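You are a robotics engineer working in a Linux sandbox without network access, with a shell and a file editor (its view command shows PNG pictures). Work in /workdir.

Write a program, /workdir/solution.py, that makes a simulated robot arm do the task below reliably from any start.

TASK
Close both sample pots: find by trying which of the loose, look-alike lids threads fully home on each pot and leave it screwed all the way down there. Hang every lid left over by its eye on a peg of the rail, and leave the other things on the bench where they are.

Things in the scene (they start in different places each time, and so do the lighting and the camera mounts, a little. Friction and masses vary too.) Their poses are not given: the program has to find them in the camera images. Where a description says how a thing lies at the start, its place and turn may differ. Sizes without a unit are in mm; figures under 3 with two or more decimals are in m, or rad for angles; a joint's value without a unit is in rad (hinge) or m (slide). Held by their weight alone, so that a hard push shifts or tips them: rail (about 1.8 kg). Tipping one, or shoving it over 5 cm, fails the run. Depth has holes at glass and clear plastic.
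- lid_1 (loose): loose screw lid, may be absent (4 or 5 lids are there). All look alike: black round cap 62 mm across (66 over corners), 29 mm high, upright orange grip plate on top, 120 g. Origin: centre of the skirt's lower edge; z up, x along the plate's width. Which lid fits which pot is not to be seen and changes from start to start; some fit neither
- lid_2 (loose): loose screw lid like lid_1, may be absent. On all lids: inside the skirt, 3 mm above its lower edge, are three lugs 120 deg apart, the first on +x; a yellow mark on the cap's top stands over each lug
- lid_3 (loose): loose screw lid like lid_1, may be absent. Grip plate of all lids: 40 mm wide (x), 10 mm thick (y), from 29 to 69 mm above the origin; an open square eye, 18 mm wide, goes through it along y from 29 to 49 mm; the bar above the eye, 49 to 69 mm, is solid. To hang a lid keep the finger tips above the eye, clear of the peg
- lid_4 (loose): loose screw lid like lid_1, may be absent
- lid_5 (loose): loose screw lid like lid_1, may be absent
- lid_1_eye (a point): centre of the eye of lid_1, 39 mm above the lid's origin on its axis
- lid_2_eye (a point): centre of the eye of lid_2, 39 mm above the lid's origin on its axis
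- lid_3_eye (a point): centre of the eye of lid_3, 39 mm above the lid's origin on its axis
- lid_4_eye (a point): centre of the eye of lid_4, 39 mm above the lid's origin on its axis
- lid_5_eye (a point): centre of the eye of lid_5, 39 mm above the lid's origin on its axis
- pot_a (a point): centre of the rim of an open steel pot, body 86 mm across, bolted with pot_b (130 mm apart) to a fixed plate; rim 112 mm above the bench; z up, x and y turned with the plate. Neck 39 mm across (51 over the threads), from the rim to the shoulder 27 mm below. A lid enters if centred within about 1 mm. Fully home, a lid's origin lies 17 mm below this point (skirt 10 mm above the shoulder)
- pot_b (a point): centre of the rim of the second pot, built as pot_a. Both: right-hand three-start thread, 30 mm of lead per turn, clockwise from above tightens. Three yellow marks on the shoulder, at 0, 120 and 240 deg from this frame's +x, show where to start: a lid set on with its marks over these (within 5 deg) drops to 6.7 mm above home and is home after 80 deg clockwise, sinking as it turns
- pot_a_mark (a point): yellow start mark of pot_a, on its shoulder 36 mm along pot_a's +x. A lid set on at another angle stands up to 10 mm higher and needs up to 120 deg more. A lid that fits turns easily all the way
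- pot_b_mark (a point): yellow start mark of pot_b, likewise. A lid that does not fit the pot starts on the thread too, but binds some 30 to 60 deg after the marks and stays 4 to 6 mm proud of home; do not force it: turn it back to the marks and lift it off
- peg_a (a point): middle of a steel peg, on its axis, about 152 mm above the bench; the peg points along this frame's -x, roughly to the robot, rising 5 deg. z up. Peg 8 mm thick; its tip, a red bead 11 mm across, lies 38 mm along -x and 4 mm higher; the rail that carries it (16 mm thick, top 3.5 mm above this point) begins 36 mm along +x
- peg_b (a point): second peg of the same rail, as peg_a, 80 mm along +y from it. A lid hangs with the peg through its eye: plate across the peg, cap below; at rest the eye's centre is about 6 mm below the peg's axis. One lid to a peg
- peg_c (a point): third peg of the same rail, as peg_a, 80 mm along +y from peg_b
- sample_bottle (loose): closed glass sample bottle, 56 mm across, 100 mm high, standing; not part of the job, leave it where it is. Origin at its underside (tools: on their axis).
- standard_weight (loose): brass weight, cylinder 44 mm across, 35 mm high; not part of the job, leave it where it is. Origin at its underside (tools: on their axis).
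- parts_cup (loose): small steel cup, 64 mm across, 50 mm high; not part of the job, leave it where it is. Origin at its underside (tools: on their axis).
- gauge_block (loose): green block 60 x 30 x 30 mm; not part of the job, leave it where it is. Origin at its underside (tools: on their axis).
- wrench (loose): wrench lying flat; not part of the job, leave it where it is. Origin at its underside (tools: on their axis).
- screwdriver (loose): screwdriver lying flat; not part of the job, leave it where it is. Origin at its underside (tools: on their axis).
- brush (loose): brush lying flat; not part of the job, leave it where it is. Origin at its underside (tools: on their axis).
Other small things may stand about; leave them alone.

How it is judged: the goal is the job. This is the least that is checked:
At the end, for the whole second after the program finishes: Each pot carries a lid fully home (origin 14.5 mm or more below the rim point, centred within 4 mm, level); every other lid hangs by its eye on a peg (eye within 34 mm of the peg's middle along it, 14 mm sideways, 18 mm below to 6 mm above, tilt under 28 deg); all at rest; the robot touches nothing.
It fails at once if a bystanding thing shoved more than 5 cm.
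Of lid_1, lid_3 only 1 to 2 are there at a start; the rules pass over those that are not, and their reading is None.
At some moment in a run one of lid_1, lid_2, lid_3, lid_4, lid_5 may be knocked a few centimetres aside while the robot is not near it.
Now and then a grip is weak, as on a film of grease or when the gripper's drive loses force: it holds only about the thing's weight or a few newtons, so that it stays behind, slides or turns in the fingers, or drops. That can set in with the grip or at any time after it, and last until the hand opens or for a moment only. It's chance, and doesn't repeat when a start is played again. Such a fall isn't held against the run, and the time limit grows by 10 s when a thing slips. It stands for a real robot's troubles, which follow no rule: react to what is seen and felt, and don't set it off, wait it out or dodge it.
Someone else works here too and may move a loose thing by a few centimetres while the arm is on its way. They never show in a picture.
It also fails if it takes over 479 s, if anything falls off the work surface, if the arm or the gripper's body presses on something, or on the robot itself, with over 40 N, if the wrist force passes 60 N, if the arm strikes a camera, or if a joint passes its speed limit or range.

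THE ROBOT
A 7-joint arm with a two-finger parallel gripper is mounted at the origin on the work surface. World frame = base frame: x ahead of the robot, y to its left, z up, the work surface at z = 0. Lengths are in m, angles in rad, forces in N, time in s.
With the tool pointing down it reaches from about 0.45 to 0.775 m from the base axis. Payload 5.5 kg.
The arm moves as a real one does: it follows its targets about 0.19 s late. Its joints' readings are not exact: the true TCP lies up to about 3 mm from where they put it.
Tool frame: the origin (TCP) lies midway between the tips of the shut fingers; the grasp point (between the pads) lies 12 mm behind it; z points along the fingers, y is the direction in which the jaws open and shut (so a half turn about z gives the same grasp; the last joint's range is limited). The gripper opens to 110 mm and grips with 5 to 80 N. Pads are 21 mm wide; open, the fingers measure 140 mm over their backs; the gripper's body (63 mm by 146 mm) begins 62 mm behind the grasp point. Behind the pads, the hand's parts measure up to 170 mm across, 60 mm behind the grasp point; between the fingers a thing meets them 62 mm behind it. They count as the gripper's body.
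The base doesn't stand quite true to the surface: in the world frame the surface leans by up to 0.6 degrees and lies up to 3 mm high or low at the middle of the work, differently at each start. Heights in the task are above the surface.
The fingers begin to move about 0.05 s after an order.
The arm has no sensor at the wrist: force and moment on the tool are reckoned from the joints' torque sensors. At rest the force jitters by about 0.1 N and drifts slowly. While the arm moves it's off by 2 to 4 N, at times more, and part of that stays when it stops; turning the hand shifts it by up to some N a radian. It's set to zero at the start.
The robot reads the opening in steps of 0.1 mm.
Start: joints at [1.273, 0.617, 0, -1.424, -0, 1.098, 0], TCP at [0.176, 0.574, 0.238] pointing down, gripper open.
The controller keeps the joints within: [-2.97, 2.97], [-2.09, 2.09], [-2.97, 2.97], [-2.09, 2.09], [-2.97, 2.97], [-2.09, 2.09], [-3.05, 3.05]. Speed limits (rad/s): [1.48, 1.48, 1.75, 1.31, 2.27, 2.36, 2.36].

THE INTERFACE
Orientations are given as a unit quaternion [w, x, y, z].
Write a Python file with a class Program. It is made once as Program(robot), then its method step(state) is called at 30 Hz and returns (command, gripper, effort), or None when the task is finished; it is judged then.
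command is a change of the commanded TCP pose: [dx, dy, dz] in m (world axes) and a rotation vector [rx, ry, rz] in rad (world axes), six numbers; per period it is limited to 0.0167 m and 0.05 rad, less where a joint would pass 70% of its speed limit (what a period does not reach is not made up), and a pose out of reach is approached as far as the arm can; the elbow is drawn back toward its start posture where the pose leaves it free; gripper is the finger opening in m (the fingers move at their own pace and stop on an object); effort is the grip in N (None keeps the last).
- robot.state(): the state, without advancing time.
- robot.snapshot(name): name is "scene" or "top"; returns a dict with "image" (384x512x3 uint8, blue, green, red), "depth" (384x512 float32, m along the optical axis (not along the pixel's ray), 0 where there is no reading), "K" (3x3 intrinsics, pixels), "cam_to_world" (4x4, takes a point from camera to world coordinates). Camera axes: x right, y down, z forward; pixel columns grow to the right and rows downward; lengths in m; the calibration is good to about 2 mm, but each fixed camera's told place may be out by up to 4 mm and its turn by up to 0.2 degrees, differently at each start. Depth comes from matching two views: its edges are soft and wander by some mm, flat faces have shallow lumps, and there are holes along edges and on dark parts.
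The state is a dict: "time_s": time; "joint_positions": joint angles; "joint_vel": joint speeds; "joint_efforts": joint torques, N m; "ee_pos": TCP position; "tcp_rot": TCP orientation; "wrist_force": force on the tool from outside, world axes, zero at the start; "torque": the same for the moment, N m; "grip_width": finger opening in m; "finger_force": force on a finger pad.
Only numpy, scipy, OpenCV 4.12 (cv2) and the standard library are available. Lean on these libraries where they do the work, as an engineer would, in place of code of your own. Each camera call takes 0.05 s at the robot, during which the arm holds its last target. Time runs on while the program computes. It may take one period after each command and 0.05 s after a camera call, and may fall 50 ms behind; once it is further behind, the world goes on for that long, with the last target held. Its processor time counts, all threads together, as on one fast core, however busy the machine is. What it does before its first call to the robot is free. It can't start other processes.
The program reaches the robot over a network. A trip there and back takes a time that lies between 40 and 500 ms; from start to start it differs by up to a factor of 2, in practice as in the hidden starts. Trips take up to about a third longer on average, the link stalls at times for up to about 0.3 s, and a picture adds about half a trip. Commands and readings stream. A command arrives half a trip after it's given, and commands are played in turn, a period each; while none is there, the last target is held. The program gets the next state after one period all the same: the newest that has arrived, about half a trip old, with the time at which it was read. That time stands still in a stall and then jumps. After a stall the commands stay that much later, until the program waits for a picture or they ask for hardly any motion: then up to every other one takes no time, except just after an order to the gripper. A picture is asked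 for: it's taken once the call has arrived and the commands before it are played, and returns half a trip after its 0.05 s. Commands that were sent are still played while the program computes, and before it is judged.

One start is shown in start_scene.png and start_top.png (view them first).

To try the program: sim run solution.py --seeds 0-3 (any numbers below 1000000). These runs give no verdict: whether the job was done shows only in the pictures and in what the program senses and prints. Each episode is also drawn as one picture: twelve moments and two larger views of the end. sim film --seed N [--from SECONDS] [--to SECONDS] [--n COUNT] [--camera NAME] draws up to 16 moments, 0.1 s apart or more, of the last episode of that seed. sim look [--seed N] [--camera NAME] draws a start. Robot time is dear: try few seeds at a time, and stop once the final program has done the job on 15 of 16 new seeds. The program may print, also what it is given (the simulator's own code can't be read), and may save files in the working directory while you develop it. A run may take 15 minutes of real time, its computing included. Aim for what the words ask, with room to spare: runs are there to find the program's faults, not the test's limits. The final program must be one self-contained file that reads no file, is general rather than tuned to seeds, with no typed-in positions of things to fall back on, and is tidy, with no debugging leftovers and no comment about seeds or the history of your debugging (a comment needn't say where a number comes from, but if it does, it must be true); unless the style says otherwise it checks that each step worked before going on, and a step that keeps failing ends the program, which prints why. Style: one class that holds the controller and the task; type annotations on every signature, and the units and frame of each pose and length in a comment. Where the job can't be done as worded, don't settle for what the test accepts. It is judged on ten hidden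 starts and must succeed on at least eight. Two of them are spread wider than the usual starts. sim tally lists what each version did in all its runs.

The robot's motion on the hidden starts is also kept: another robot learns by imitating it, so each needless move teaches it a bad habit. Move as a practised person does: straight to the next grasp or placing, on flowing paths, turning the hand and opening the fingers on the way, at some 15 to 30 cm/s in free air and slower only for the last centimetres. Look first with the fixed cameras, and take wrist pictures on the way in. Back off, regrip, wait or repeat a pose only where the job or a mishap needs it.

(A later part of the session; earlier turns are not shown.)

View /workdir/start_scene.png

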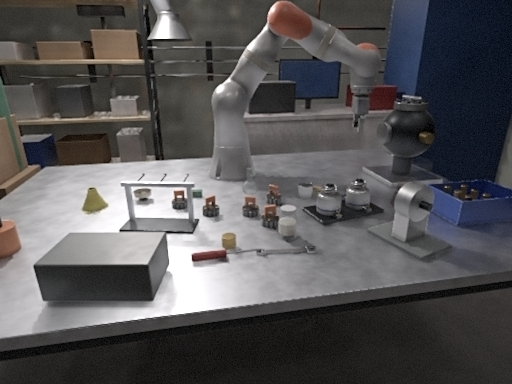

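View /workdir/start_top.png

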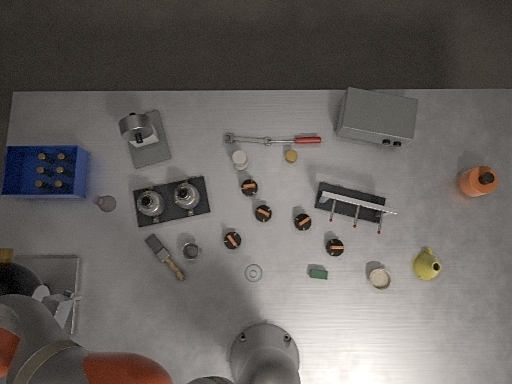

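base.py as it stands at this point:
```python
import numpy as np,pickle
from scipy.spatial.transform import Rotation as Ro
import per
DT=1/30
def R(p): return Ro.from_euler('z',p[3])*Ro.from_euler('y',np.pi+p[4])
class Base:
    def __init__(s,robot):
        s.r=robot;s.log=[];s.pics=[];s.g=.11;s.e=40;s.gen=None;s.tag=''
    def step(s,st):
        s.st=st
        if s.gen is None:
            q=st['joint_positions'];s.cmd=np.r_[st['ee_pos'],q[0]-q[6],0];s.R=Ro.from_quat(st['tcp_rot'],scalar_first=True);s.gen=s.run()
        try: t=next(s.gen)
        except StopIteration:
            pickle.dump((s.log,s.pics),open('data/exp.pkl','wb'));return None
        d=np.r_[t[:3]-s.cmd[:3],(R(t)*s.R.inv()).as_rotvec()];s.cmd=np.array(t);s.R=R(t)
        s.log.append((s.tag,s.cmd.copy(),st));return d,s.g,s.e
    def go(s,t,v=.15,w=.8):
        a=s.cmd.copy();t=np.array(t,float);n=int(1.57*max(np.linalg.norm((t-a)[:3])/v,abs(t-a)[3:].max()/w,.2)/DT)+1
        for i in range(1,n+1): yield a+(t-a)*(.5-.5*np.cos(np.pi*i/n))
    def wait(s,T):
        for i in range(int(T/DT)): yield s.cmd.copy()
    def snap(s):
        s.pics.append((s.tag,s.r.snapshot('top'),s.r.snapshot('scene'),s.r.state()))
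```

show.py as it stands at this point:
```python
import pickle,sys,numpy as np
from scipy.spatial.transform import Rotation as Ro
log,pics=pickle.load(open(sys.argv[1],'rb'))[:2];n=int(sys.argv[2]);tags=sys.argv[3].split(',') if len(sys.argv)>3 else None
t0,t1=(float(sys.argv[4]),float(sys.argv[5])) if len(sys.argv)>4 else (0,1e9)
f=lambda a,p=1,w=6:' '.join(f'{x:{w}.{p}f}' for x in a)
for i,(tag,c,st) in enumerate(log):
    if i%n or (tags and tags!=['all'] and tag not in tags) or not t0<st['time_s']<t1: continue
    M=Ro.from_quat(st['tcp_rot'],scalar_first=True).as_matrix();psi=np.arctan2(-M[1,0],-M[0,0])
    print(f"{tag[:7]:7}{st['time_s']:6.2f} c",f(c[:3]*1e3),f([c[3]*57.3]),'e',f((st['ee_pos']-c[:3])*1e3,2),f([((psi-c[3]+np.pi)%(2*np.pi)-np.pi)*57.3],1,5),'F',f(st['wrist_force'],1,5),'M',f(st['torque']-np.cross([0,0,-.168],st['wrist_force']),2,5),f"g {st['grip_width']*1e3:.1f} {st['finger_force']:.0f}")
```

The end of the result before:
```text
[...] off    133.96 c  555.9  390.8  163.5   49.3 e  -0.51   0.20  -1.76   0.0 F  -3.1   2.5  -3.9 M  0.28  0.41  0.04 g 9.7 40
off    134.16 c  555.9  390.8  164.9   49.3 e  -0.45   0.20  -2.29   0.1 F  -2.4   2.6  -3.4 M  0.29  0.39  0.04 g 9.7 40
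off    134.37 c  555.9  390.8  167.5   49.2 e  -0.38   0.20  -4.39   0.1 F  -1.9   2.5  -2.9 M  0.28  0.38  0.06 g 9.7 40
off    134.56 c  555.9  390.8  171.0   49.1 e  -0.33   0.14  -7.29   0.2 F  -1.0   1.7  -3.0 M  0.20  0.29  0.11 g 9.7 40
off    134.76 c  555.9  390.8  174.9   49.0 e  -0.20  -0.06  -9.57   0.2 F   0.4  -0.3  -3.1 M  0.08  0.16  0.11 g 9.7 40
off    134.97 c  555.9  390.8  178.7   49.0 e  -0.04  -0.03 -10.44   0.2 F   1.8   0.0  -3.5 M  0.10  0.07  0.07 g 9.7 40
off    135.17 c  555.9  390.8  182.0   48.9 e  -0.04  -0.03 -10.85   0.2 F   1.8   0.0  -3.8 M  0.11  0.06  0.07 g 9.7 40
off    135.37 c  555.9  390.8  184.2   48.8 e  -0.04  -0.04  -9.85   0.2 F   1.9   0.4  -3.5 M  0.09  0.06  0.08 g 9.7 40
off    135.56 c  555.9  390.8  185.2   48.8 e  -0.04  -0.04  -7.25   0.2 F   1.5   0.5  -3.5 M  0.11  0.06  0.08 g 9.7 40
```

```bash
cd /workdir; cat > e3.py <<'E'
import sys;sys.path.insert(0,'/workdir')
from base import *
class Program(Base):
    def run(s):
        np.set_printoptions(precision=2,suppress=True,linewidth=150)
        s.snap();_,top,sc,_=s.pics[0];raw=per.plane(top);tab=(raw+per.plane(sc))/2*[1,1,.2]
        L=[per.fit_lid(top,tab,p) for p in per.find_lids(top,tab)];pots=per.find_pots(top,tab,raw);rail=per.find_rail(top,tab)
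        yield from s.go([.5,.3,.24,0,0],.3)
        for k,l in enumerate(L[:3]):
            psi=(l[2]+np.pi/2)%np.pi-np.pi/2;z=per.bench(tab,l)+.053
            s.g=.05;s.tag='fly'
            yield from s.go([l[0],l[1],.22,psi,0],.3);yield from s.go([l[0],l[1],.095,psi,0],.3);yield from s.wait(.2);s.snap()
            s.tag='down';yield from s.go([l[0],l[1],z,psi,0],.08);yield from s.wait(.3)
            if k==0:
              for e in (12,20):
                s.e=e;s.g=0;yield from s.wait(.8);s.tag='push';f0=s.st['wrist_force'][2]
                for i in range(90):
                    if s.st['wrist_force'][2]-f0>42: break
                    yield s.cmd-[0,0,.0015*DT,0,0]
                yield from s.wait(.6);s.g=.03;yield from s.wait(.3);yield from s.go([l[0],l[1],z,psi,0]);yield from s.wait(.3)
            s.e=30;s.tag='close';s.g=0;yield from s.wait(.5)
            s.tag='lift';yield from s.go([l[0],l[1],.2,psi,0],.3)
            if k==0:
                p=per.place(tab,rail,[-.022,-.08,.156+.014+.002]);ps=rail[2]-np.pi/2
                yield from s.go([*p,ps,0],.3);yield from s.wait(.3);s.tag='peg';s.snap()
                p=per.place(tab,rail,[.008,-.08,.156+.014-.001]);yield from s.go([*p,ps,0],.015)
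                p=per.place(tab,rail,[.032,-.08,.156+.014-.006]);yield from s.go([*p,ps,0],.04);yield from s.wait(.3)
                s.g=.03;yield from s.wait(.3);s.snap();s.tag='away';yield from s.go(s.cmd+[0,0,.06,0,0]);s.snap()
            else:
                t=L[3][:2]+[.012,.02] if k==1 else per.place(tab,pots,[.025,-.09,0])[:2]
                yield from s.go([*t,.21,psi,0],.3);yield from s.wait(.3);s.snap();s.g=.03;yield from s.wait(.5)
        yield from s.go([.3,.52,.25,1,0],.3);yield from s.wait(1);s.snap()
E
sim run e3.py --seeds 5-5; cp data/exp.pkl data/e3.pkl;python3 show.py data/exp.pkl 8 push,peg;python3 -c "
import pickle,cv2,numpy as np
log,pics=pickle.load(open('data/exp.pkl','rb'))
rows=[np.hstack([p[1]['image'][130:290,140:440],p[2]['image'][130:290,60:360]]) for p in [pics[i] for i in (2,3,4,-1)]]
cv2.imwrite('pics/z.png',cv2.resize(np.vstack(rows),None,fx=3,fy=3,interpolation=cv2.INTER_CUBIC))"
```

View /workdir/pics/z.png

```text
seed 5: ran (54.56 s, 0.57 s of it while the program computed)
  peaks (forces smoothed over 0.04 s; joint_speed as a share of its limit): {'wrist_N': 44.67, 'joint_speed': 0.4}
seed 5 drawn, picture: /workdir/pics/film_16_5.png
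1 run
push    10.47 c  550.6   95.0   53.2  -85.9 e  -0.01  -0.02   0.05  -0.0 F   3.3  -4.5   1.7 M -0.77 -0.27  1.16 g 9.9 12
push    10.74 c  550.6   95.0   52.8  -85.9 e  -0.02  -0.01   0.43  -0.0 F   3.3  -4.5   1.5 M -0.78 -0.29  1.15 g 10.0 9
push    10.99 c  550.6   95.0   52.4  -85.9 e  -0.02  -0.00   0.74  -0.0 F   3.1  -4.5   2.3 M -0.77 -0.29  1.14 g 10.0 9
push    11.28 c  550.6   95.0   52.0  -85.9 e   0.07   0.02   0.97  -0.0 F   0.6  -4.9  14.0 M -0.79 -0.21  1.18 g 9.9 12
push    11.53 c  550.6   95.0   51.6  -85.9 e   0.17   0.02   1.29  -0.0 F  -2.7  -5.5  27.1 M -0.79 -0.12  1.15 g 9.9 12
push    11.81 c  550.6   95.0   51.2  -85.9 e   0.19   0.04   1.30  -0.0 F  -2.5  -5.3  25.8 M -0.78 -0.07  1.12 g 9.9 12
push    12.06 c  550.6   95.0   50.8  -85.9 e   0.19   0.05   1.33   0.0 F  -2.3  -5.1  25.7 M -0.78 -0.07  1.12 g 9.9 12
push    12.34 c  550.6   95.0   50.4  -85.9 e   0.19   0.05   1.31  -0.0 F  -2.4  -5.1  24.7 M -0.77 -0.07  1.12 g 9.9 12
push    12.61 c  550.6   95.0   50.0  -85.9 e   0.18   0.04   1.30  -0.0 F  -3.1  -5.2  26.3 M -0.79 -0.11  1.11 g 9.9 12
push    12.87 c  550.6   95.0   49.6  -85.9 e   0.17   0.05   1.31  -0.0 F  -2.9  -5.1  25.6 M -0.80 -0.07  1.11 g 9.9 12
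push    13.14 c  550.6   95.0   49.2  -85.9 e   0.17   0.05   1.30   0.0 F  -2.7  -5.2  26.0 M -0.80 -0.05  1.12 g 9.9 12
push    13.41 c  550.6   95.0   48.8  -85.9 e   0.17   0.05   1.30   0.0 F  -2.8  -5.3  26.1 M -0.79 -0.11  1.15 g 10.0 12
push    13.68 c  550.6   95.0   48.7  -85.9 e   0.18   0.05   0.95   0.0 F  -2.6  -5.4  25.0 M -0.79 -0.10  1.17 g 10.0 12
push    13.93 c  550.6   95.0   48.7  -85.9 e   0.19   0.05   0.63  -0.0 F  -3.0  -5.4  26.7 M -0.79 -0.14  1.18 g 10.0 12
push    14.20 c  550.6   95.0   48.7  -85.9 e   0.21   0.06   0.61  -0.0 F  -3.1  -5.6  27.4 M -0.80 -0.12  1.18 g 10.0 12
push    14.47 c  550.6   95.0   50.3  -85.9 e   0.09   0.02  -1.38  -0.0 F   3.2  -4.9   0.7 M -0.77 -0.34  1.18 g 22.2 0
push    14.73 c  550.6   95.0   53.2  -85.9 e   0.01   0.01  -4.48  -0.0 F   3.3  -4.7   0.8 M -0.77 -0.31  1.15 g 30.0 0
push    15.00 c  550.6   95.0   53.2  -85.9 e  -0.00  -0.01  -2.11  -0.0 F   2.7  -4.8   0.6 M -0.70 -0.31  1.10 g 30.0 0
push    15.26 c  550.6   95.0   53.2  -85.9 e   0.01  -0.00  -0.20  -0.0 F   2.3  -4.6   0.0 M -0.62 -0.34  1.01 g 30.0 0
push    15.55 c  550.6   95.0   53.2  -85.9 e  -0.04  -0.01  -0.05  -0.0 F   2.4  -4.5  -1.4 M -0.61 -0.35  1.03 g 9.9 20
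push    15.81 c  550.6   95.0   53.2  -85.9 e  -0.04  -0.01   0.01  -0.0 F   2.4  -4.6  -1.4 M -0.61 -0.37  1.02 g 9.9 20
push    16.07 c  550.6   95.0   52.8  -85.9 e  -0.04  -0.01   0.42  -0.0 F   2.4  -4.5  -1.5 M -0.62 -0.35  1.03 g 9.9 20
push    16.34 c  550.6   95.0   52.4  -85.9 e   0.01  -0.00   0.74  -0.0 F   1.4  -4.8   3.9 M -0.61 -0.31  1.04 g 9.9 20
push    16.61 c  550.6   95.0   52.0  -85.9 e   0.09   0.01   1.08  -0.0 F  -1.6  -5.4  17.0 M -0.61 -0.25  1.05 g 9.9 20
push    16.88 c  550.6   95.0   51.6  -85.9 e   0.22   0.03   1.39  -0.0 F  -5.1  -6.0  31.4 M -0.68 -0.06  1.03 g 9.9 20
push    17.14 c  550.6   95.0   51.3  -85.9 e   0.30   0.03   1.54  -0.0 F  -7.0  -6.4  41.9 M -0.71  0.07  1.02 g 9.9 20
push    17.40 c  550.6   95.0   51.3  -85.9 e   0.40   0.06   1.19  -0.0 F  -5.8  -5.8  38.3 M -0.67  0.00  1.00 g 9.9 20
push    17.68 c  550.6   95.0   51.3  -85.9 e   0.41   0.06   1.03  -0.0 F  -7.3  -6.2  43.4 M -0.67  0.00  1.01 g 9.9 20
push    17.94 c  550.6   95.0   51.3  -85.9 e   0.40   0.07   1.02  -0.0 F  -7.5  -6.2  43.6 M -0.68  0.02  1.01 g 9.9 20
push    18.21 c  550.6   95.0   53.0  -85.9 e   0.01   0.00  -1.71  -0.0 F   2.2  -4.9   0.4 M -0.73 -0.23  1.05 g 29.5 0
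push    18.48 c  550.6   95.0   53.2  -85.9 e  -0.00   0.00  -1.58  -0.0 F   2.3  -4.9   0.2 M -0.71 -0.26  1.06 g 30.0 0
peg     24.45 c  393.2 -491.7  167.6 -101.6 e  -0.23   0.07  -0.04  -0.0 F   1.9  -4.8  -0.9 M -0.71 -0.16  1.04 g 9.9 30
peg     24.72 c  394.3 -492.0  167.5 -101.6 e  -1.31   0.34   0.08   0.0 F   1.9  -4.7  -0.9 M -0.72 -0.17  1.05 g 9.9 30
peg     24.98 c  396.4 -492.4  167.2 -101.6 e  -3.04   0.66   0.25  -0.0 F   1.8  -4.9  -1.0 M -0.72 -0.19  1.06 g 9.9 30
peg     25.24 c  399.2 -493.0  167.0 -101.6 e  -4.69   0.98   0.43  -0.0 F   1.7  -5.3  -1.1 M -0.77 -0.19  1.12 g 9.9 30
peg     25.52 c  402.7 -493.7  166.6 -101.6 e  -5.89   1.24   0.55  -0.0 F   1.1  -5.3  -1.0 M -0.78 -0.08  1.09 g 9.9 30
peg     25.78 c  406.5 -494.5  166.2 -101.6 e  -6.74   1.42   0.65   0.0 F   0.8  -5.4  -0.9 M -0.80 -0.02  1.08 g 9.9 30
peg     26.04 c  410.3 -495.3  165.8 -101.6 e  -7.35   1.54   0.68   0.0 F  -2.1  -5.5  -0.6 M -0.78  0.06  1.13 g 9.9 30
peg     26.32 c  414.0 -496.0  165.4 -101.6 e  -7.17   1.37   0.67  -0.0 F  -0.1  -6.6  -1.2 M -0.83 -0.05  1.11 g 9.9 30
peg     26.59 c  417.3 -496.7  165.1 -101.6 e  -6.39   1.20   0.62  -0.0 F   0.9  -6.3  -1.0 M -0.79 -0.10  1.05 g 9.9 30
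peg     26.86 c  419.8 -497.2  164.8 -101.6 e  -5.35   1.00   0.51  -0.0 F   0.6  -5.7  -0.9 M -0.71 -0.04  0.93 g 9.9 30
peg     27.12 c  421.6 -497.6  164.6 -101.6 e  -4.03   0.75   0.37  -0.0 F   1.4  -5.4  -1.0 M -0.70 -0.18  0.98 g 9.9 30
peg     27.39 c  422.3 -497.7  164.5 -101.6 e  -2.23   0.49   0.17   0.0 F   1.3  -4.7  -1.0 M -0.68 -0.11  0.98 g 9.9 30
peg     27.64 c  424.8 -498.2  164.0 -101.6 e  -3.19   0.65   0.54  -0.0 F   1.3  -4.6  -1.1 M -0.69 -0.13  0.98 g 9.9 30
peg     27.92 c  433.5 -500.0  162.1 -101.6 e -11.12   2.29   2.30  -0.0 F   1.2  -4.7  -1.3 M -0.67 -0.17  0.98 g 9.9 30
peg     28.18 c  442.7 -501.8  160.2 -101.6 e -16.46   3.36   3.48  -0.0 F   0.7  -4.7  -1.6 M -0.65 -0.18  0.95 g 9.9 30
peg     28.45 c  445.9 -502.5  159.5 -101.6 e -10.94   2.24   2.30  -0.0 F   1.4  -4.9  -1.1 M -0.71 -0.10  1.01 g 9.9 30
peg     28.72 c  445.9 -502.5  159.5 -101.6 e  -2.83   0.60   0.54   0.0 F   1.2  -4.4  -0.5 M -0.69  0.09  0.89 g 9.9 30
peg     28.98 c  445.9 -502.5  159.5 -101.6 e  -0.27   0.09  -0.03  -0.0 F   0.9  -4.6  -0.7 M -0.69  0.01  0.94 g 9.9 30
```

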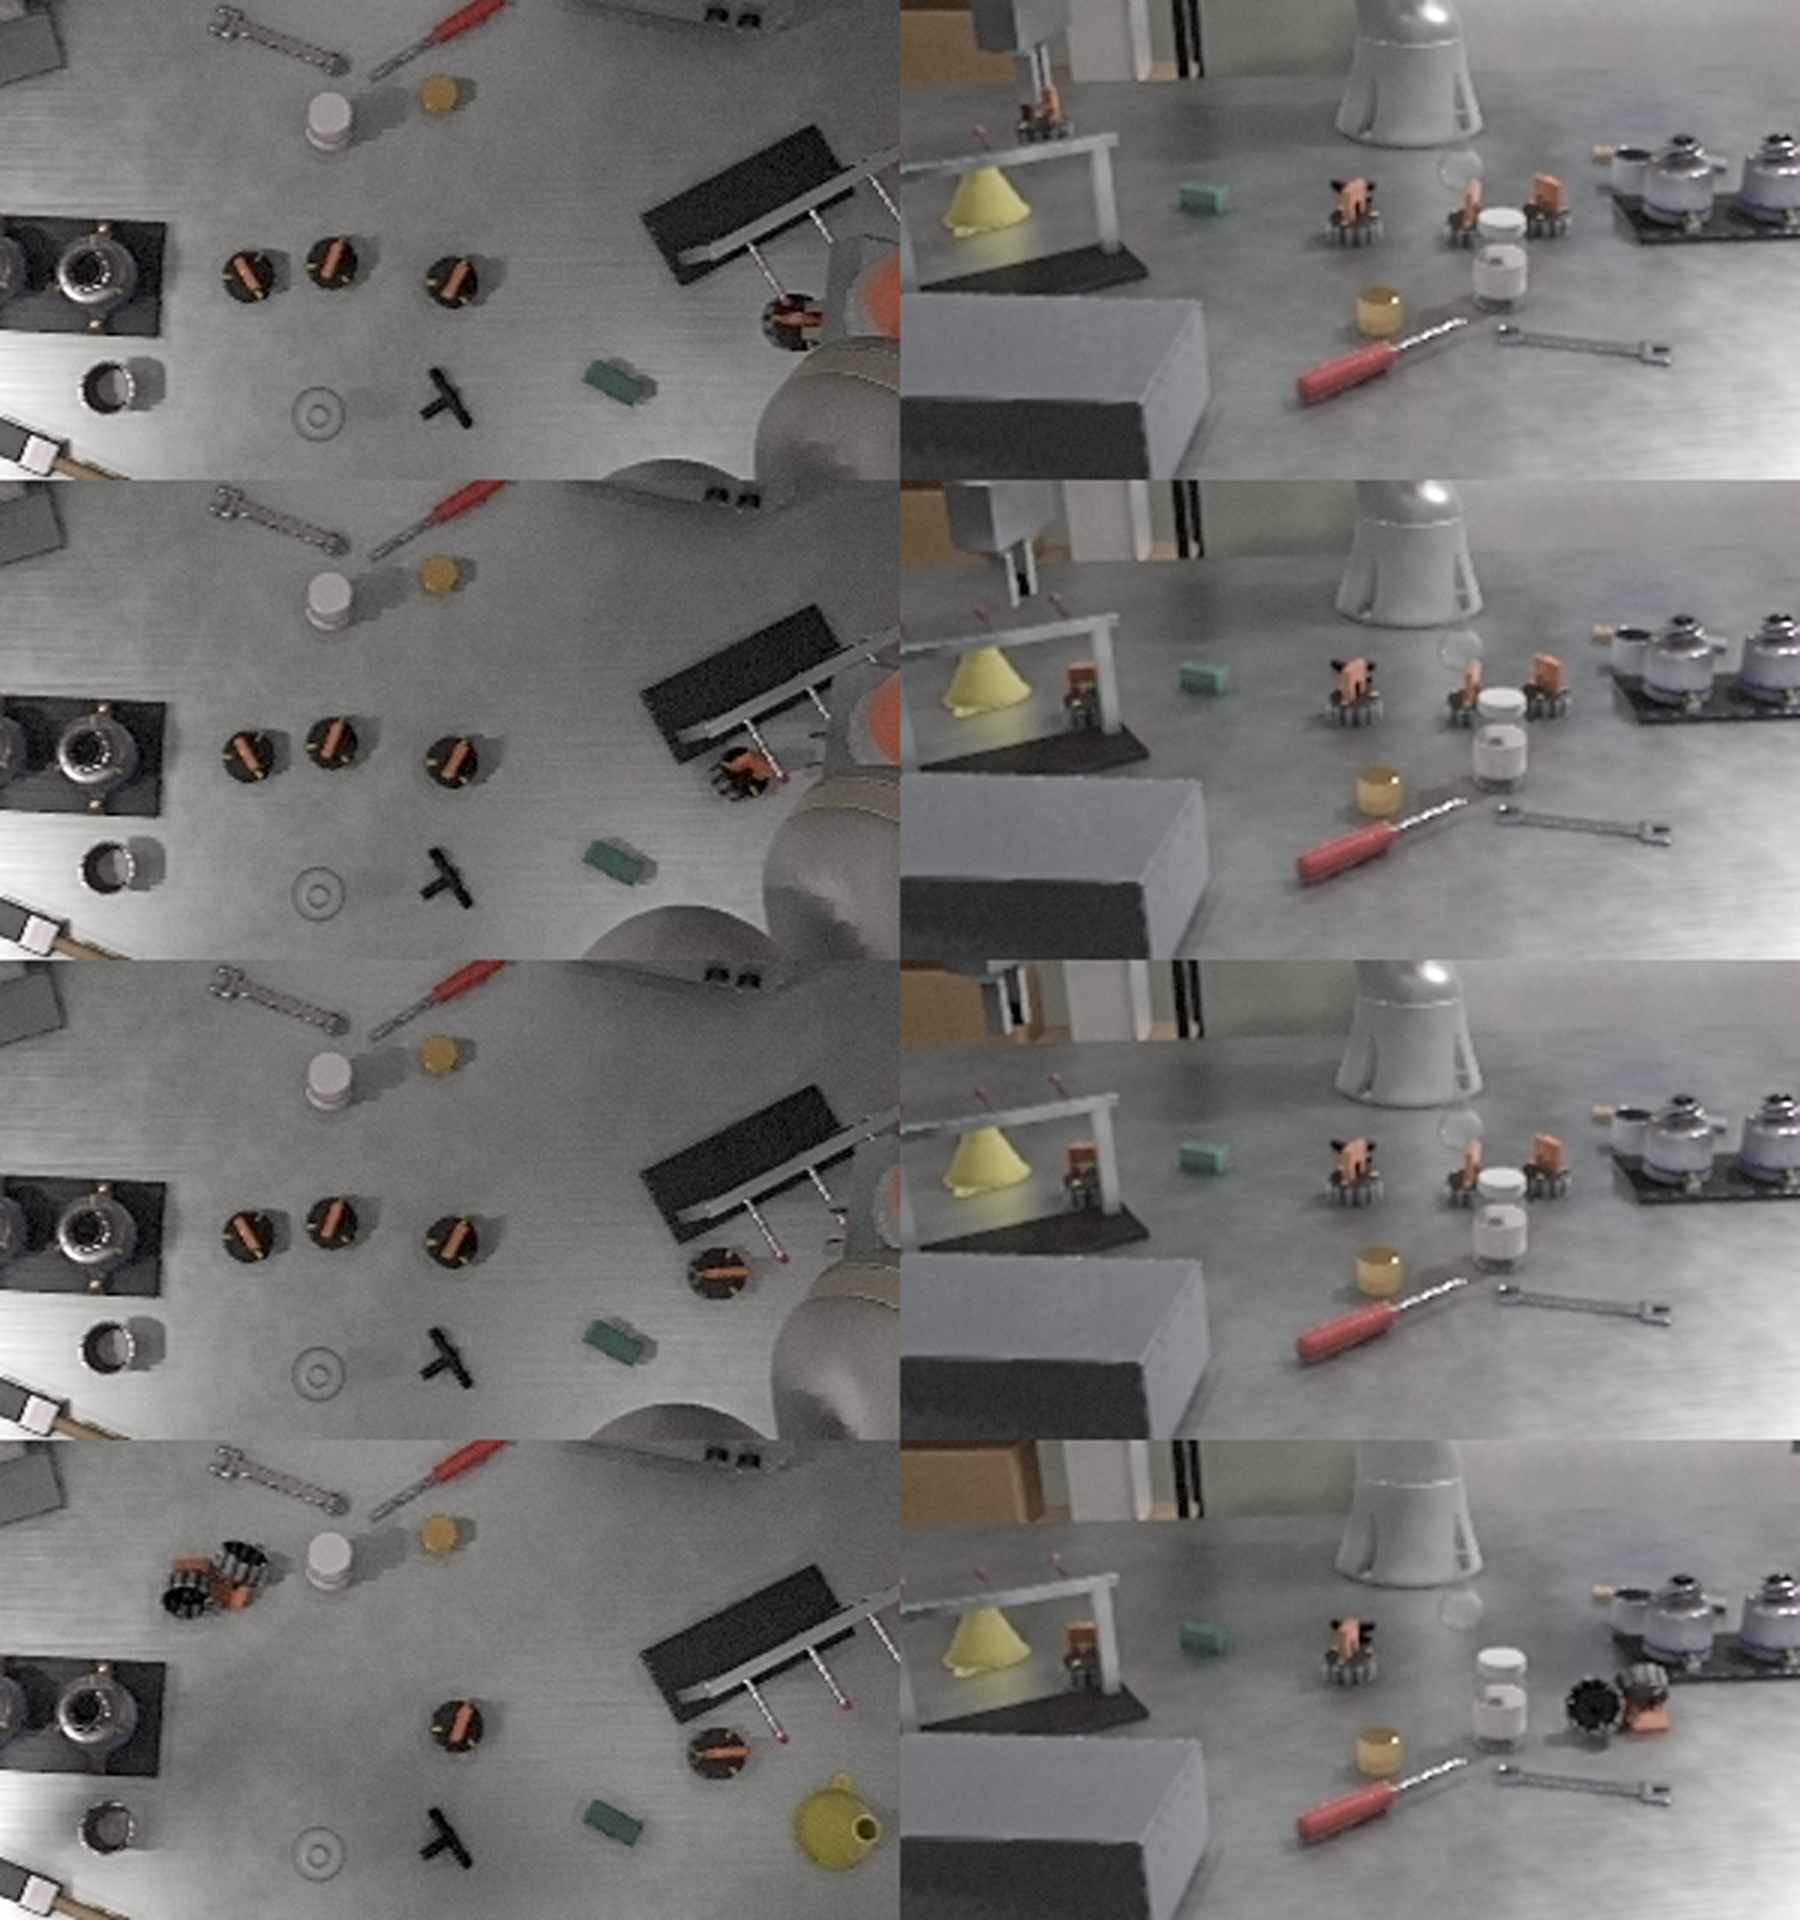

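```bash
cd /workdir; cat > an.py <<'E'
import pickle,sys,numpy as np
from base import R,Ro
f=lambda a,p=1,w=6:' '.join(f'{x:{w}.{p}f}' for x in a)
def show(fn,sel):
    log=pickle.load(open(fn,'rb'))[0]
    for i,(tag,c,st) in enumerate(log):
        if sel(i,log):
            r=(Ro.from_quat(st['tcp_rot'],scalar_first=True)*R(c).inv()).as_rotvec()
            print(f"{tag[:7]:7}{st['time_s']:6.2f} e",f((st['ee_pos']-c[:3])*1e3,2),'r',f(r*1e3,2),'F',f(st['wrist_force'],1,5),'M',f(st['torque']-np.cross([0,0,-.168],st['wrist_force']),2,5),'tau',f(st['joint_efforts'][[0,2,4,5,6]],2))
show('data/e2.pkl',lambda i,l:l[i][0][0]=='t' and (l[i+1][0]!=l[i][0] or l[i-5][0]!=l[i][0] and l[i-4][0]==l[i][0]))
show('data/e3.pkl',lambda i,l:i%8==0 and l[i][0] in('push','peg','down'))
E
python3 an.py | head -100
```

```text
t2_0    13.33 e  -0.23  -0.10   0.73 r  -0.07   0.18  -0.03 F   1.9  -0.7  -0.6 M -0.03 -0.02  0.06 tau   0.41   3.04  -0.15   0.41   0.06
t2_0    16.54 e  -0.53  -0.16  -0.19 r  -0.66   1.48   0.21 F  -4.0  -2.0   0.7 M -0.09  0.48  0.19 tau  -0.49   0.02  -0.57  -1.52   0.19
t2_60   17.77 e   0.15  -0.31  -0.07 r  -0.03   0.08   0.02 F   1.1  -1.6  -2.9 M  0.06  0.05  0.01 tau   0.51   0.91  -0.19   0.05  -0.01
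t2_60   21.02 e  -0.47  -0.14  -0.19 r  -0.57   1.32   0.15 F  -2.6  -2.2  -1.0 M -0.07  0.41  0.16 tau  -0.00  -0.21  -0.36  -1.16   0.16
t2_120  22.27 e   0.21  -0.02  -0.06 r  -0.05   0.08   0.03 F   2.3  -0.3  -2.4 M  0.05  0.03  0.08 tau   0.31   0.06  -0.27   0.60   0.08
t2_120  27.18 e  -0.03  -0.03  -0.03 r  -0.06   0.07   0.01 F   1.5  -1.2  -0.6 M -0.02 -0.03  0.03 tau   0.69   0.35  -0.14   0.24   0.03
t2_180  28.70 e   0.09   0.18  -0.06 r  -0.07   0.09   0.01 F   1.9  -0.5  -2.1 M  0.06  0.01  0.07 tau   0.49  -0.01  -0.31   0.47   0.09
t2_180  33.61 e  -0.03  -0.03  -0.05 r  -0.07   0.08   0.00 F   1.9  -0.7   0.4 M -0.05 -0.04  0.06 tau   0.46   0.14  -0.16   0.44   0.06
t2_240  35.15 e  -0.13   0.14  -0.06 r  -0.07   0.08  -0.02 F   2.2  -0.2  -1.0 M -0.00  0.00  0.07 tau   0.52  -0.01  -0.27   0.57   0.10
t2_240  38.77 e  -0.05   0.22   0.07 r   0.29  -0.04   0.19 F   1.4   1.2   3.2 M  0.21  0.07  0.07 tau  -0.65  -1.04  -0.72   0.55   0.06
t2_300  40.05 e  -0.24  -0.03  -0.06 r  -0.06   0.09   0.01 F   2.1  -0.2  -0.7 M -0.02 -0.02  0.08 tau   0.36  -0.08  -0.27   0.54   0.09
t2_300  43.68 e  -0.13   0.28   0.09 r   0.32   0.13   0.27 F   0.1   3.0   3.8 M  0.28  0.19  0.12 tau  -2.00  -2.45  -1.29   0.41   0.12
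t4_0    44.95 e  -0.60  -0.34  -0.09 r  -0.05   0.07   0.04 F   1.7  -0.3  -1.5 M  0.01  0.02  0.06 tau   0.20  -0.18  -0.35   0.38   0.05
t4_0    47.45 e   0.14   0.05   0.25 r   0.16  -0.37   0.00 F   1.9  -0.5   7.0 M -0.11  0.21  0.07 tau   0.38   0.02  -0.25   0.21   0.06
t4_60   48.67 e   0.18  -0.38  -0.05 r  -0.04   0.08   0.07 F   2.1  -1.0  -1.3 M  0.00  0.00  0.06 tau   0.28   0.27  -0.12   0.42   0.04
t4_60   51.21 e   0.13   0.07   0.24 r   0.17  -0.37   0.03 F   2.5  -0.8   7.1 M -0.13  0.20  0.09 tau   0.67   0.31  -0.09   0.31   0.08
t4_120  52.44 e   0.37  -0.02  -0.05 r  -0.06   0.10   0.03 F   2.5  -1.4  -2.8 M  0.08  0.05  0.06 tau   0.83   0.57  -0.05   0.50   0.05
t4_120  57.35 e  -0.10  -0.10  -0.02 r  -0.24   0.31  -0.02 F   0.3  -2.3   1.1 M -0.11  0.06  0.03 tau   0.91   0.57  -0.02  -0.24   0.02
t4_180  58.88 e   0.16   0.29  -0.05 r  -0.06   0.08  -0.01 F   1.7   0.5  -2.3 M  0.06  0.03  0.08 tau  -0.05  -0.62  -0.55   0.55   0.10
t4_180  63.78 e   0.00  -0.01   0.01 r   0.00  -0.01  -0.01 F   1.8  -0.4   0.6 M  0.03 -0.02  0.06 tau   0.29  -0.09  -0.29   0.45   0.06
t4_240  65.31 e  -0.24   0.33  -0.06 r  -0.07   0.07  -0.06 F   1.3   0.2  -2.1 M  0.07  0.01  0.06 tau   0.25  -0.51  -0.53   0.41   0.09
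t4_240  68.44 e   0.03   0.33   0.11 r   0.53  -0.33   0.25 F   1.8   2.9   2.1 M  0.36  0.02  0.09 tau  -1.50  -1.97  -1.12   0.95   0.08
t4_300  69.67 e  -0.47  -0.03  -0.06 r  -0.06   0.06  -0.01 F   1.5  -0.8  -2.6 M  0.06  0.04  0.03 tau   0.68   0.09  -0.30   0.28   0.04
t4_300  72.28 e  -0.08   0.20   0.07 r   0.25   0.05   0.19 F   0.9   0.9   1.7 M  0.29  0.17  0.08 tau  -0.65  -1.14  -0.82   0.36   0.08
t7_0    73.51 e  -0.53  -0.38  -0.06 r  -0.05   0.05   0.02 F   1.3  -1.6  -2.1 M  0.03  0.04 -0.01 tau   0.79   0.43  -0.15   0.07  -0.01
t7_0    76.25 e   0.23   0.35   0.22 r   0.69  -0.85   0.15 F   2.9   2.4   2.8 M  0.30 -0.02 -0.01 tau  -0.82  -1.30  -0.94   1.11  -0.01
t7_60   77.51 e   0.30  -0.59  -0.05 r  -0.04   0.08   0.08 F   1.5  -1.2  -2.0 M  0.04 -0.00  0.03 tau  -0.03   0.14  -0.20   0.26  -0.01
t7_60   80.15 e   0.20   0.12   0.36 r   0.30  -0.61   0.05 F   1.3  -0.2   9.0 M -0.15  0.22  0.00 tau   0.14  -0.21  -0.36   0.03   0.01
t7_120  81.42 e   0.55  -0.02  -0.04 r  -0.06   0.12   0.04 F   1.5  -0.0  -1.6 M  0.03 -0.01  0.07 tau  -0.24  -0.39  -0.40   0.44   0.05
t7_120  84.61 e   0.21  -0.19   0.08 r  -0.15  -0.45  -0.15 F   3.5  -2.1   2.0 M -0.26 -0.19  0.11 tau   1.58   1.33   0.43   0.63   0.11
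t7_180  85.88 e   0.26   0.46  -0.05 r  -0.09   0.11  -0.02 F   1.7   0.4  -1.7 M  0.04 -0.00  0.08 tau   0.17  -0.48  -0.48   0.55   0.10
t7_180  89.67 e   0.35  -0.11   0.14 r   0.07  -0.84  -0.20 F   4.8  -2.5   1.0 M -0.19 -0.34  0.01 tau   2.36   2.06   0.61   1.08   0.02
t7_240  91.02 e  -0.34   0.50  -0.06 r  -0.08   0.07  -0.06 F  -0.1   0.6  -2.6 M  0.08  0.05  0.00 tau  -0.02  -0.99  -0.81   0.03   0.05
t7_240  93.42 e   0.15   0.26   0.18 r   0.51  -0.57   0.13 F   0.9   2.8   2.1 M  0.38 -0.02  0.01 tau  -1.52  -2.05  -1.29   0.73   0.02
t7_300  94.68 e  -0.66  -0.03  -0.06 r  -0.05   0.06  -0.02 F   0.0   0.2  -2.6 M  0.05  0.05  0.01 tau  -0.13  -0.80  -0.70  -0.02   0.02
t7_300  97.08 e   0.14  -0.11   0.28 r  -0.05  -0.27  -0.14 F  -0.8  -2.5   7.6 M  0.08  0.18  0.06 tau   0.78   0.25  -0.29  -0.56   0.06
down     8.61 e   0.01  -0.01   1.47 r  -0.01  -0.00  -0.03 F   2.3  -4.5   0.5 M -0.69 -0.23  1.00 tau   1.17  -1.68   1.61   0.83   0.99
down     8.88 e   0.01   0.01  16.97 r   0.02  -0.00  -0.00 F   2.2  -4.5   0.5 M -0.69 -0.23  0.99 tau   0.12  -1.02   1.25   0.79   1.07
down     9.13 e   0.07   0.01  32.39 r  -0.01  -0.16  -0.00 F   2.6  -3.7   1.4 M -0.64 -0.20  0.91 tau   0.36  -1.44   1.38   0.76   0.93
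down     9.39 e   0.08  -0.01  22.76 r  -0.09  -0.08   0.01 F   2.7  -4.5   2.2 M -0.87 -0.05  1.04 tau   1.18  -1.01   1.78   0.73   1.06
down     9.67 e  -0.01  -0.03   5.33 r  -0.12   0.15  -0.01 F   3.1  -4.6   1.3 M -0.86 -0.15  1.12 tau   1.48  -0.88   1.75   1.10   1.13
down     9.93 e  -0.02  -0.02   0.41 r  -0.04   0.10  -0.03 F   3.4  -4.4   1.6 M -0.84 -0.20  1.14 tau   1.17  -0.50   1.80   1.11   1.13
down    10.21 e  -0.02  -0.02   0.01 r  -0.02   0.07  -0.04 F   3.3  -4.6   1.0 M -0.79 -0.29  1.15 tau   1.11  -0.27   1.82   1.13   1.15
push    10.47 e  -0.01  -0.02   0.05 r  -0.02   0.06  -0.04 F   3.3  -4.5   1.7 M -0.77 -0.27  1.16 tau   1.18  -0.00   1.82   1.08   1.15
push    10.74 e  -0.02  -0.01   0.43 r  -0.01   0.08  -0.03 F   3.3  -4.5   1.5 M -0.78 -0.29  1.15 tau   1.13   0.14   1.82   1.09   1.15
push    10.99 e  -0.02  -0.00   0.74 r   0.00   0.09  -0.03 F   3.1  -4.5   2.3 M -0.77 -0.29  1.14 tau   1.06   0.26   1.81   1.01   1.14
push    11.28 e   0.07   0.02   0.97 r   0.05  -0.02  -0.04 F   0.6  -4.9  14.0 M -0.79 -0.21  1.18 tau   1.09   0.68   1.88   0.29   1.17
push    11.53 e   0.17   0.02   1.29 r   0.07  -0.13  -0.03 F  -2.7  -5.5  27.1 M -0.79 -0.12  1.15 tau   1.08   0.99   1.89  -0.65   1.16
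push    11.81 e   0.19   0.04   1.30 r   0.09  -0.17  -0.03 F  -2.5  -5.3  25.8 M -0.78 -0.07  1.12 tau   1.03   0.98   1.82  -0.66   1.12
push    12.06 e   0.19   0.05   1.33 r   0.09  -0.18   0.00 F  -2.3  -5.1  25.7 M -0.78 -0.07  1.12 tau   0.96   1.00   1.80  -0.62   1.12
push    12.34 e   0.19   0.05   1.31 r   0.10  -0.18  -0.01 F  -2.4  -5.1  24.7 M -0.77 -0.07  1.12 tau   0.96   1.07   1.79  -0.72   1.11
push    12.61 e   0.18   0.04   1.30 r   0.09  -0.18  -0.01 F  -3.1  -5.2  26.3 M -0.79 -0.11  1.11 tau   0.96   1.14   1.80  -0.76   1.11
push    12.87 e   0.17   0.05   1.31 r   0.09  -0.15  -0.00 F  -2.9  -5.1  25.6 M -0.80 -0.07  1.11 tau   0.94   1.16   1.78  -0.82   1.10
push    13.14 e   0.17   0.05   1.30 r   0.09  -0.16   0.00 F  -2.7  -5.2  26.0 M -0.80 -0.05  1.12 tau   0.96   1.26   1.79  -0.79   1.12
push    13.41 e   0.17   0.05   1.30 r   0.09  -0.14   0.00 F  -2.8  -5.3  26.1 M -0.79 -0.11  1.15 tau   0.99   1.36   1.85  -0.75   1.14
push    13.68 e   0.18   0.05   0.95 r   0.08  -0.17   0.00 F  -2.6  -5.4  25.0 M -0.79 -0.10  1.17 tau   1.02   1.45   1.87  -0.77   1.15
push    13.93 e   0.19   0.05   0.63 r   0.09  -0.17  -0.01 F  -3.0  -5.4  26.7 M -0.79 -0.14  1.18 tau   1.02   1.50   1.89  -0.71   1.18
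push    14.20 e   0.21   0.06   0.61 r   0.09  -0.21  -0.02 F  -3.1  -5.6  27.4 M -0.80 -0.12  1.18 tau   1.05   1.59   1.90  -0.85   1.17
push    14.47 e   0.09   0.02  -1.38 r   0.06  -0.22  -0.01 F   3.2  -4.9   0.7 M -0.77 -0.34  1.18 tau   1.29   1.67   1.95   1.02   1.18
push    14.73 e   0.01   0.01  -4.48 r   0.02   0.00  -0.04 F   3.3  -4.7   0.8 M -0.77 -0.31  1.15 tau   1.21   1.64   1.89   0.96   1.16
push    15.00 e  -0.00  -0.01  -2.11 r  -0.00   0.04  -0.02 F   2.7  -4.8   0.6 M -0.70 -0.31  1.10 tau   1.26   1.67   1.82   0.76   1.10
push    15.26 e   0.01  -0.00  -0.20 r   0.01  -0.01  -0.01 F   2.3  -4.6   0.0 M -0.62 -0.34  1.01 tau   1.16   1.51   1.64   0.70   1.01
push    15.55 e  -0.04  -0.01  -0.05 r  -0.01   0.10  -0.02 F   2.4  -4.5  -1.4 M -0.61 -0.35  1.03 tau   1.27   1.47   1.69   0.75   1.01
push    15.81 e  -0.04  -0.01   0.01 r  -0.01   0.12  -0.03 F   2.4  -4.6  -1.4 M -0.61 -0.37  1.02 tau   1.15   1.56   1.63   0.76   1.03
push    16.07 e  -0.04  -0.01   0.42 r  -0.01   0.11  -0.03 F   2.4  -4.5  -1.5 M -0.62 -0.35  1.03 tau   1.09   1.64   1.61   0.75   1.03
push    16.34 e   0.01  -0.00   0.74 r  -0.00   0.03  -0.03 F   1.4  -4.8   3.9 M -0.61 -0.31  1.04 tau   1.24   1.67   1.69   0.45   1.04
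push    16.61 e   0.09   0.01   1.08 r   0.01  -0.02  -0.03 F  -1.6  -5.4  17.0 M -0.61 -0.25  1.05 tau   1.20   1.74   1.69  -0.38   1.05
push    16.88 e   0.22   0.03   1.39 r   0.04  -0.21  -0.03 F  -5.1  -6.0  31.4 M -0.68 -0.06  1.03 tau   1.26   1.87   1.71  -1.46   1.03
push    17.14 e   0.30   0.03   1.54 r   0.04  -0.28  -0.03 F  -7.0  -6.4  41.9 M -0.71  0.07  1.02 tau   1.27   1.91   1.71  -1.99   1.03
push    17.40 e   0.40   0.06   1.19 r   0.10  -0.55  -0.01 F  -5.8  -5.8  38.3 M -0.67  0.00  1.00 tau   1.12   1.74   1.62  -1.83   1.00
push    17.68 e   0.41   0.06   1.03 r   0.10  -0.54  -0.02 F  -7.3  -6.2  43.4 M -0.67  0.00  1.01 tau   1.16   1.80   1.64  -2.09   1.00
push    17.94 e   0.40   0.07   1.02 r   0.11  -0.54  -0.01 F  -7.5  -6.2  43.6 M -0.68  0.02  1.01 tau   1.17   1.82   1.65  -2.13   1.01
push    18.21 e   0.01   0.00  -1.71 r   0.01  -0.00  -0.01 F   2.2  -4.9   0.4 M -0.73 -0.23  1.05 tau   1.31   2.00   1.78   0.52   1.06
push    18.48 e  -0.00   0.00  -1.58 r   0.01   0.03  -0.04 F   2.3  -4.9   0.2 M -0.71 -0.26  1.06 tau   1.31   1.99   1.78   0.59   1.06
peg     24.45 e  -0.23   0.07  -0.04 r   0.11   0.09  -0.04 F   1.9  -4.8  -0.9 M -0.71 -0.16  1.04 tau  -0.41  -1.78   0.50   2.10   1.05
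peg     24.72 e  -1.31   0.34   0.08 r   0.13   0.04   0.05 F   1.9  -4.7  -0.9 M -0.72 -0.17  1.05 tau  -0.78  -1.73   0.41   2.10   1.07
peg     24.98 e  -3.04   0.66   0.25 r   0.11   0.08  -0.03 F   1.8  -4.9  -1.0 M -0.72 -0.19  1.06 tau  -0.30  -1.58   0.53   2.16   1.08
peg     25.24 e  -4.69   0.98   0.43 r   0.10   0.09  -0.05 F   1.7  -5.3  -1.1 M -0.77 -0.19  1.12 tau  -0.10  -1.32   0.70   2.26   1.14
peg     25.52 e  -5.89   1.24   0.55 r   0.11   0.09  -0.02 F   1.1  -5.3  -1.0 M -0.78 -0.08  1.09 tau   0.25  -0.81   0.89   2.10   1.10
peg     25.78 e  -6.74   1.42   0.65 r   0.12   0.08   0.01 F   0.8  -5.4  -0.9 M -0.80 -0.02  1.08 tau   0.45  -0.47   1.02   2.04   1.09
peg     26.04 e  -7.35   1.54   0.68 r   0.22   0.33   0.02 F  -2.1  -5.5  -0.6 M -0.78  0.06  1.13 tau   1.55   0.74   1.55   1.55   1.13
peg     26.32 e  -7.17   1.37   0.67 r  -0.01   0.24  -0.14 F  -0.1  -6.6  -1.2 M -0.83 -0.05  1.11 tau   1.31   0.50   1.33   2.16   1.11
peg     26.59 e  -6.39   1.20   0.62 r  -0.12   0.10  -0.11 F   0.9  -6.3  -1.0 M -0.79 -0.10  1.05 tau   0.75   0.04   1.04   2.26   1.05
peg     26.86 e  -5.35   1.00   0.51 r  -0.10   0.10  -0.11 F   0.6  -5.7  -0.9 M -0.71 -0.04  0.93 tau   0.74   0.09   0.93   1.95   0.92
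peg     27.12 e  -4.03   0.75   0.37 r  -0.09   0.08  -0.08 F   1.4  -5.4  -1.0 M -0.70 -0.18  0.98 tau   0.15  -0.44   0.68   2.10   0.99
peg     27.39 e  -2.23   0.49   0.17 r   0.09   0.09   0.00 F   1.3  -4.7  -1.0 M -0.68 -0.11  0.98 tau  -0.10  -0.50   0.67   1.89   0.97
peg     27.64 e  -3.19   0.65   0.54 r   0.08   0.07  -0.08 F   1.3  -4.6  -1.1 M -0.69 -0.13  0.98 tau  -0.11  -0.45   0.66   1.87   0.97
peg     27.92 e -11.12   2.29   2.30 r   0.12   0.11  -0.03 F   1.2  -4.7  -1.3 M -0.67 -0.17  0.98 tau   0.44  -0.27   0.66   1.90   1.01
peg     28.18 e -16.46   3.36   3.48 r   0.10   0.11  -0.06 F   0.7  -4.7  -1.6 M -0.65 -0.18  0.95 tau   0.87  -0.03   0.68   1.81   0.99
peg     28.45 e -10.94   2.24   2.30 r   0.10   0.08  -0.02 F   1.4  -4.9  -1.1 M -0.71 -0.10  1.01 tau   0.03  -0.22   0.73   1.93   1.01
peg     28.72 e  -2.83   0.60   0.54 r   0.07   0.06   0.02 F   1.2  -4.4  -0.5 M -0.69  0.09  0.89 tau  -0.52  -0.18   0.76   1.59   0.86
peg     28.98 e  -0.27   0.09  -0.03 r   0.12   0.10  -0.01 F   0.9  -4.6  -0.7 M -0.69  0.01  0.94 tau   0.19   0.08   0.80   1.70   0.92
down    36.28 e   0.00   0.01   7.67 r   0.01   0.02  -0.01 F   3.7  -2.0   1.1 M -0.48 -0.56  0.65 tau  -0.12   2.78   0.88   1.43   0.66
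down    36.54 e   0.03  -0.02  27.07 r  -0.01  -0.07  -0.05 F   3.9  -2.3   1.4 M -0.49 -0.59  0.66 tau   0.41   2.61   0.87   1.34   0.71
down    36.82 e   0.10  -0.01  30.44 r   0.02  -0.16  -0.05 F   3.5  -2.7   1.1 M -0.50 -0.52  0.57 tau   0.68   2.92   0.96   1.17   0.58
down    37.08 e   0.04   0.04  12.35 r   0.14   0.07  -0.07 F   3.6  -2.3   0.2 M -0.42 -0.54  0.62 tau  -0.55   3.12   0.83   1.46   0.62
down    44.52 e   0.00   0.00   0.66 r  -0.01   0.00  -0.01 F   1.8  -1.7   0.8 M -0.30 -0.40 -0.15 tau   0.71   3.12   0.08   0.56  -0.16
down    44.77 e  -0.00   0.00  14.34 r   0.00   0.01  -0.03 F   1.8  -1.7   0.8 M -0.31 -0.42 -0.15 tau   0.72   3.13   0.09   0.58  -0.16
down    45.06 e   0.06   0.01  30.71 r   0.04  -0.12  -0.03 F   1.8  -1.5   1.3 M -0.27 -0.41 -0.12 tau   0.94   2.63  -0.04   0.45  -0.10
down    45.32 e   0.08   0.03  24.09 r   0.06  -0.07  -0.07 F   1.9  -0.5   0.8 M -0.11 -0.38  0.07 tau   0.43   1.73   0.07   0.70   0.06
```

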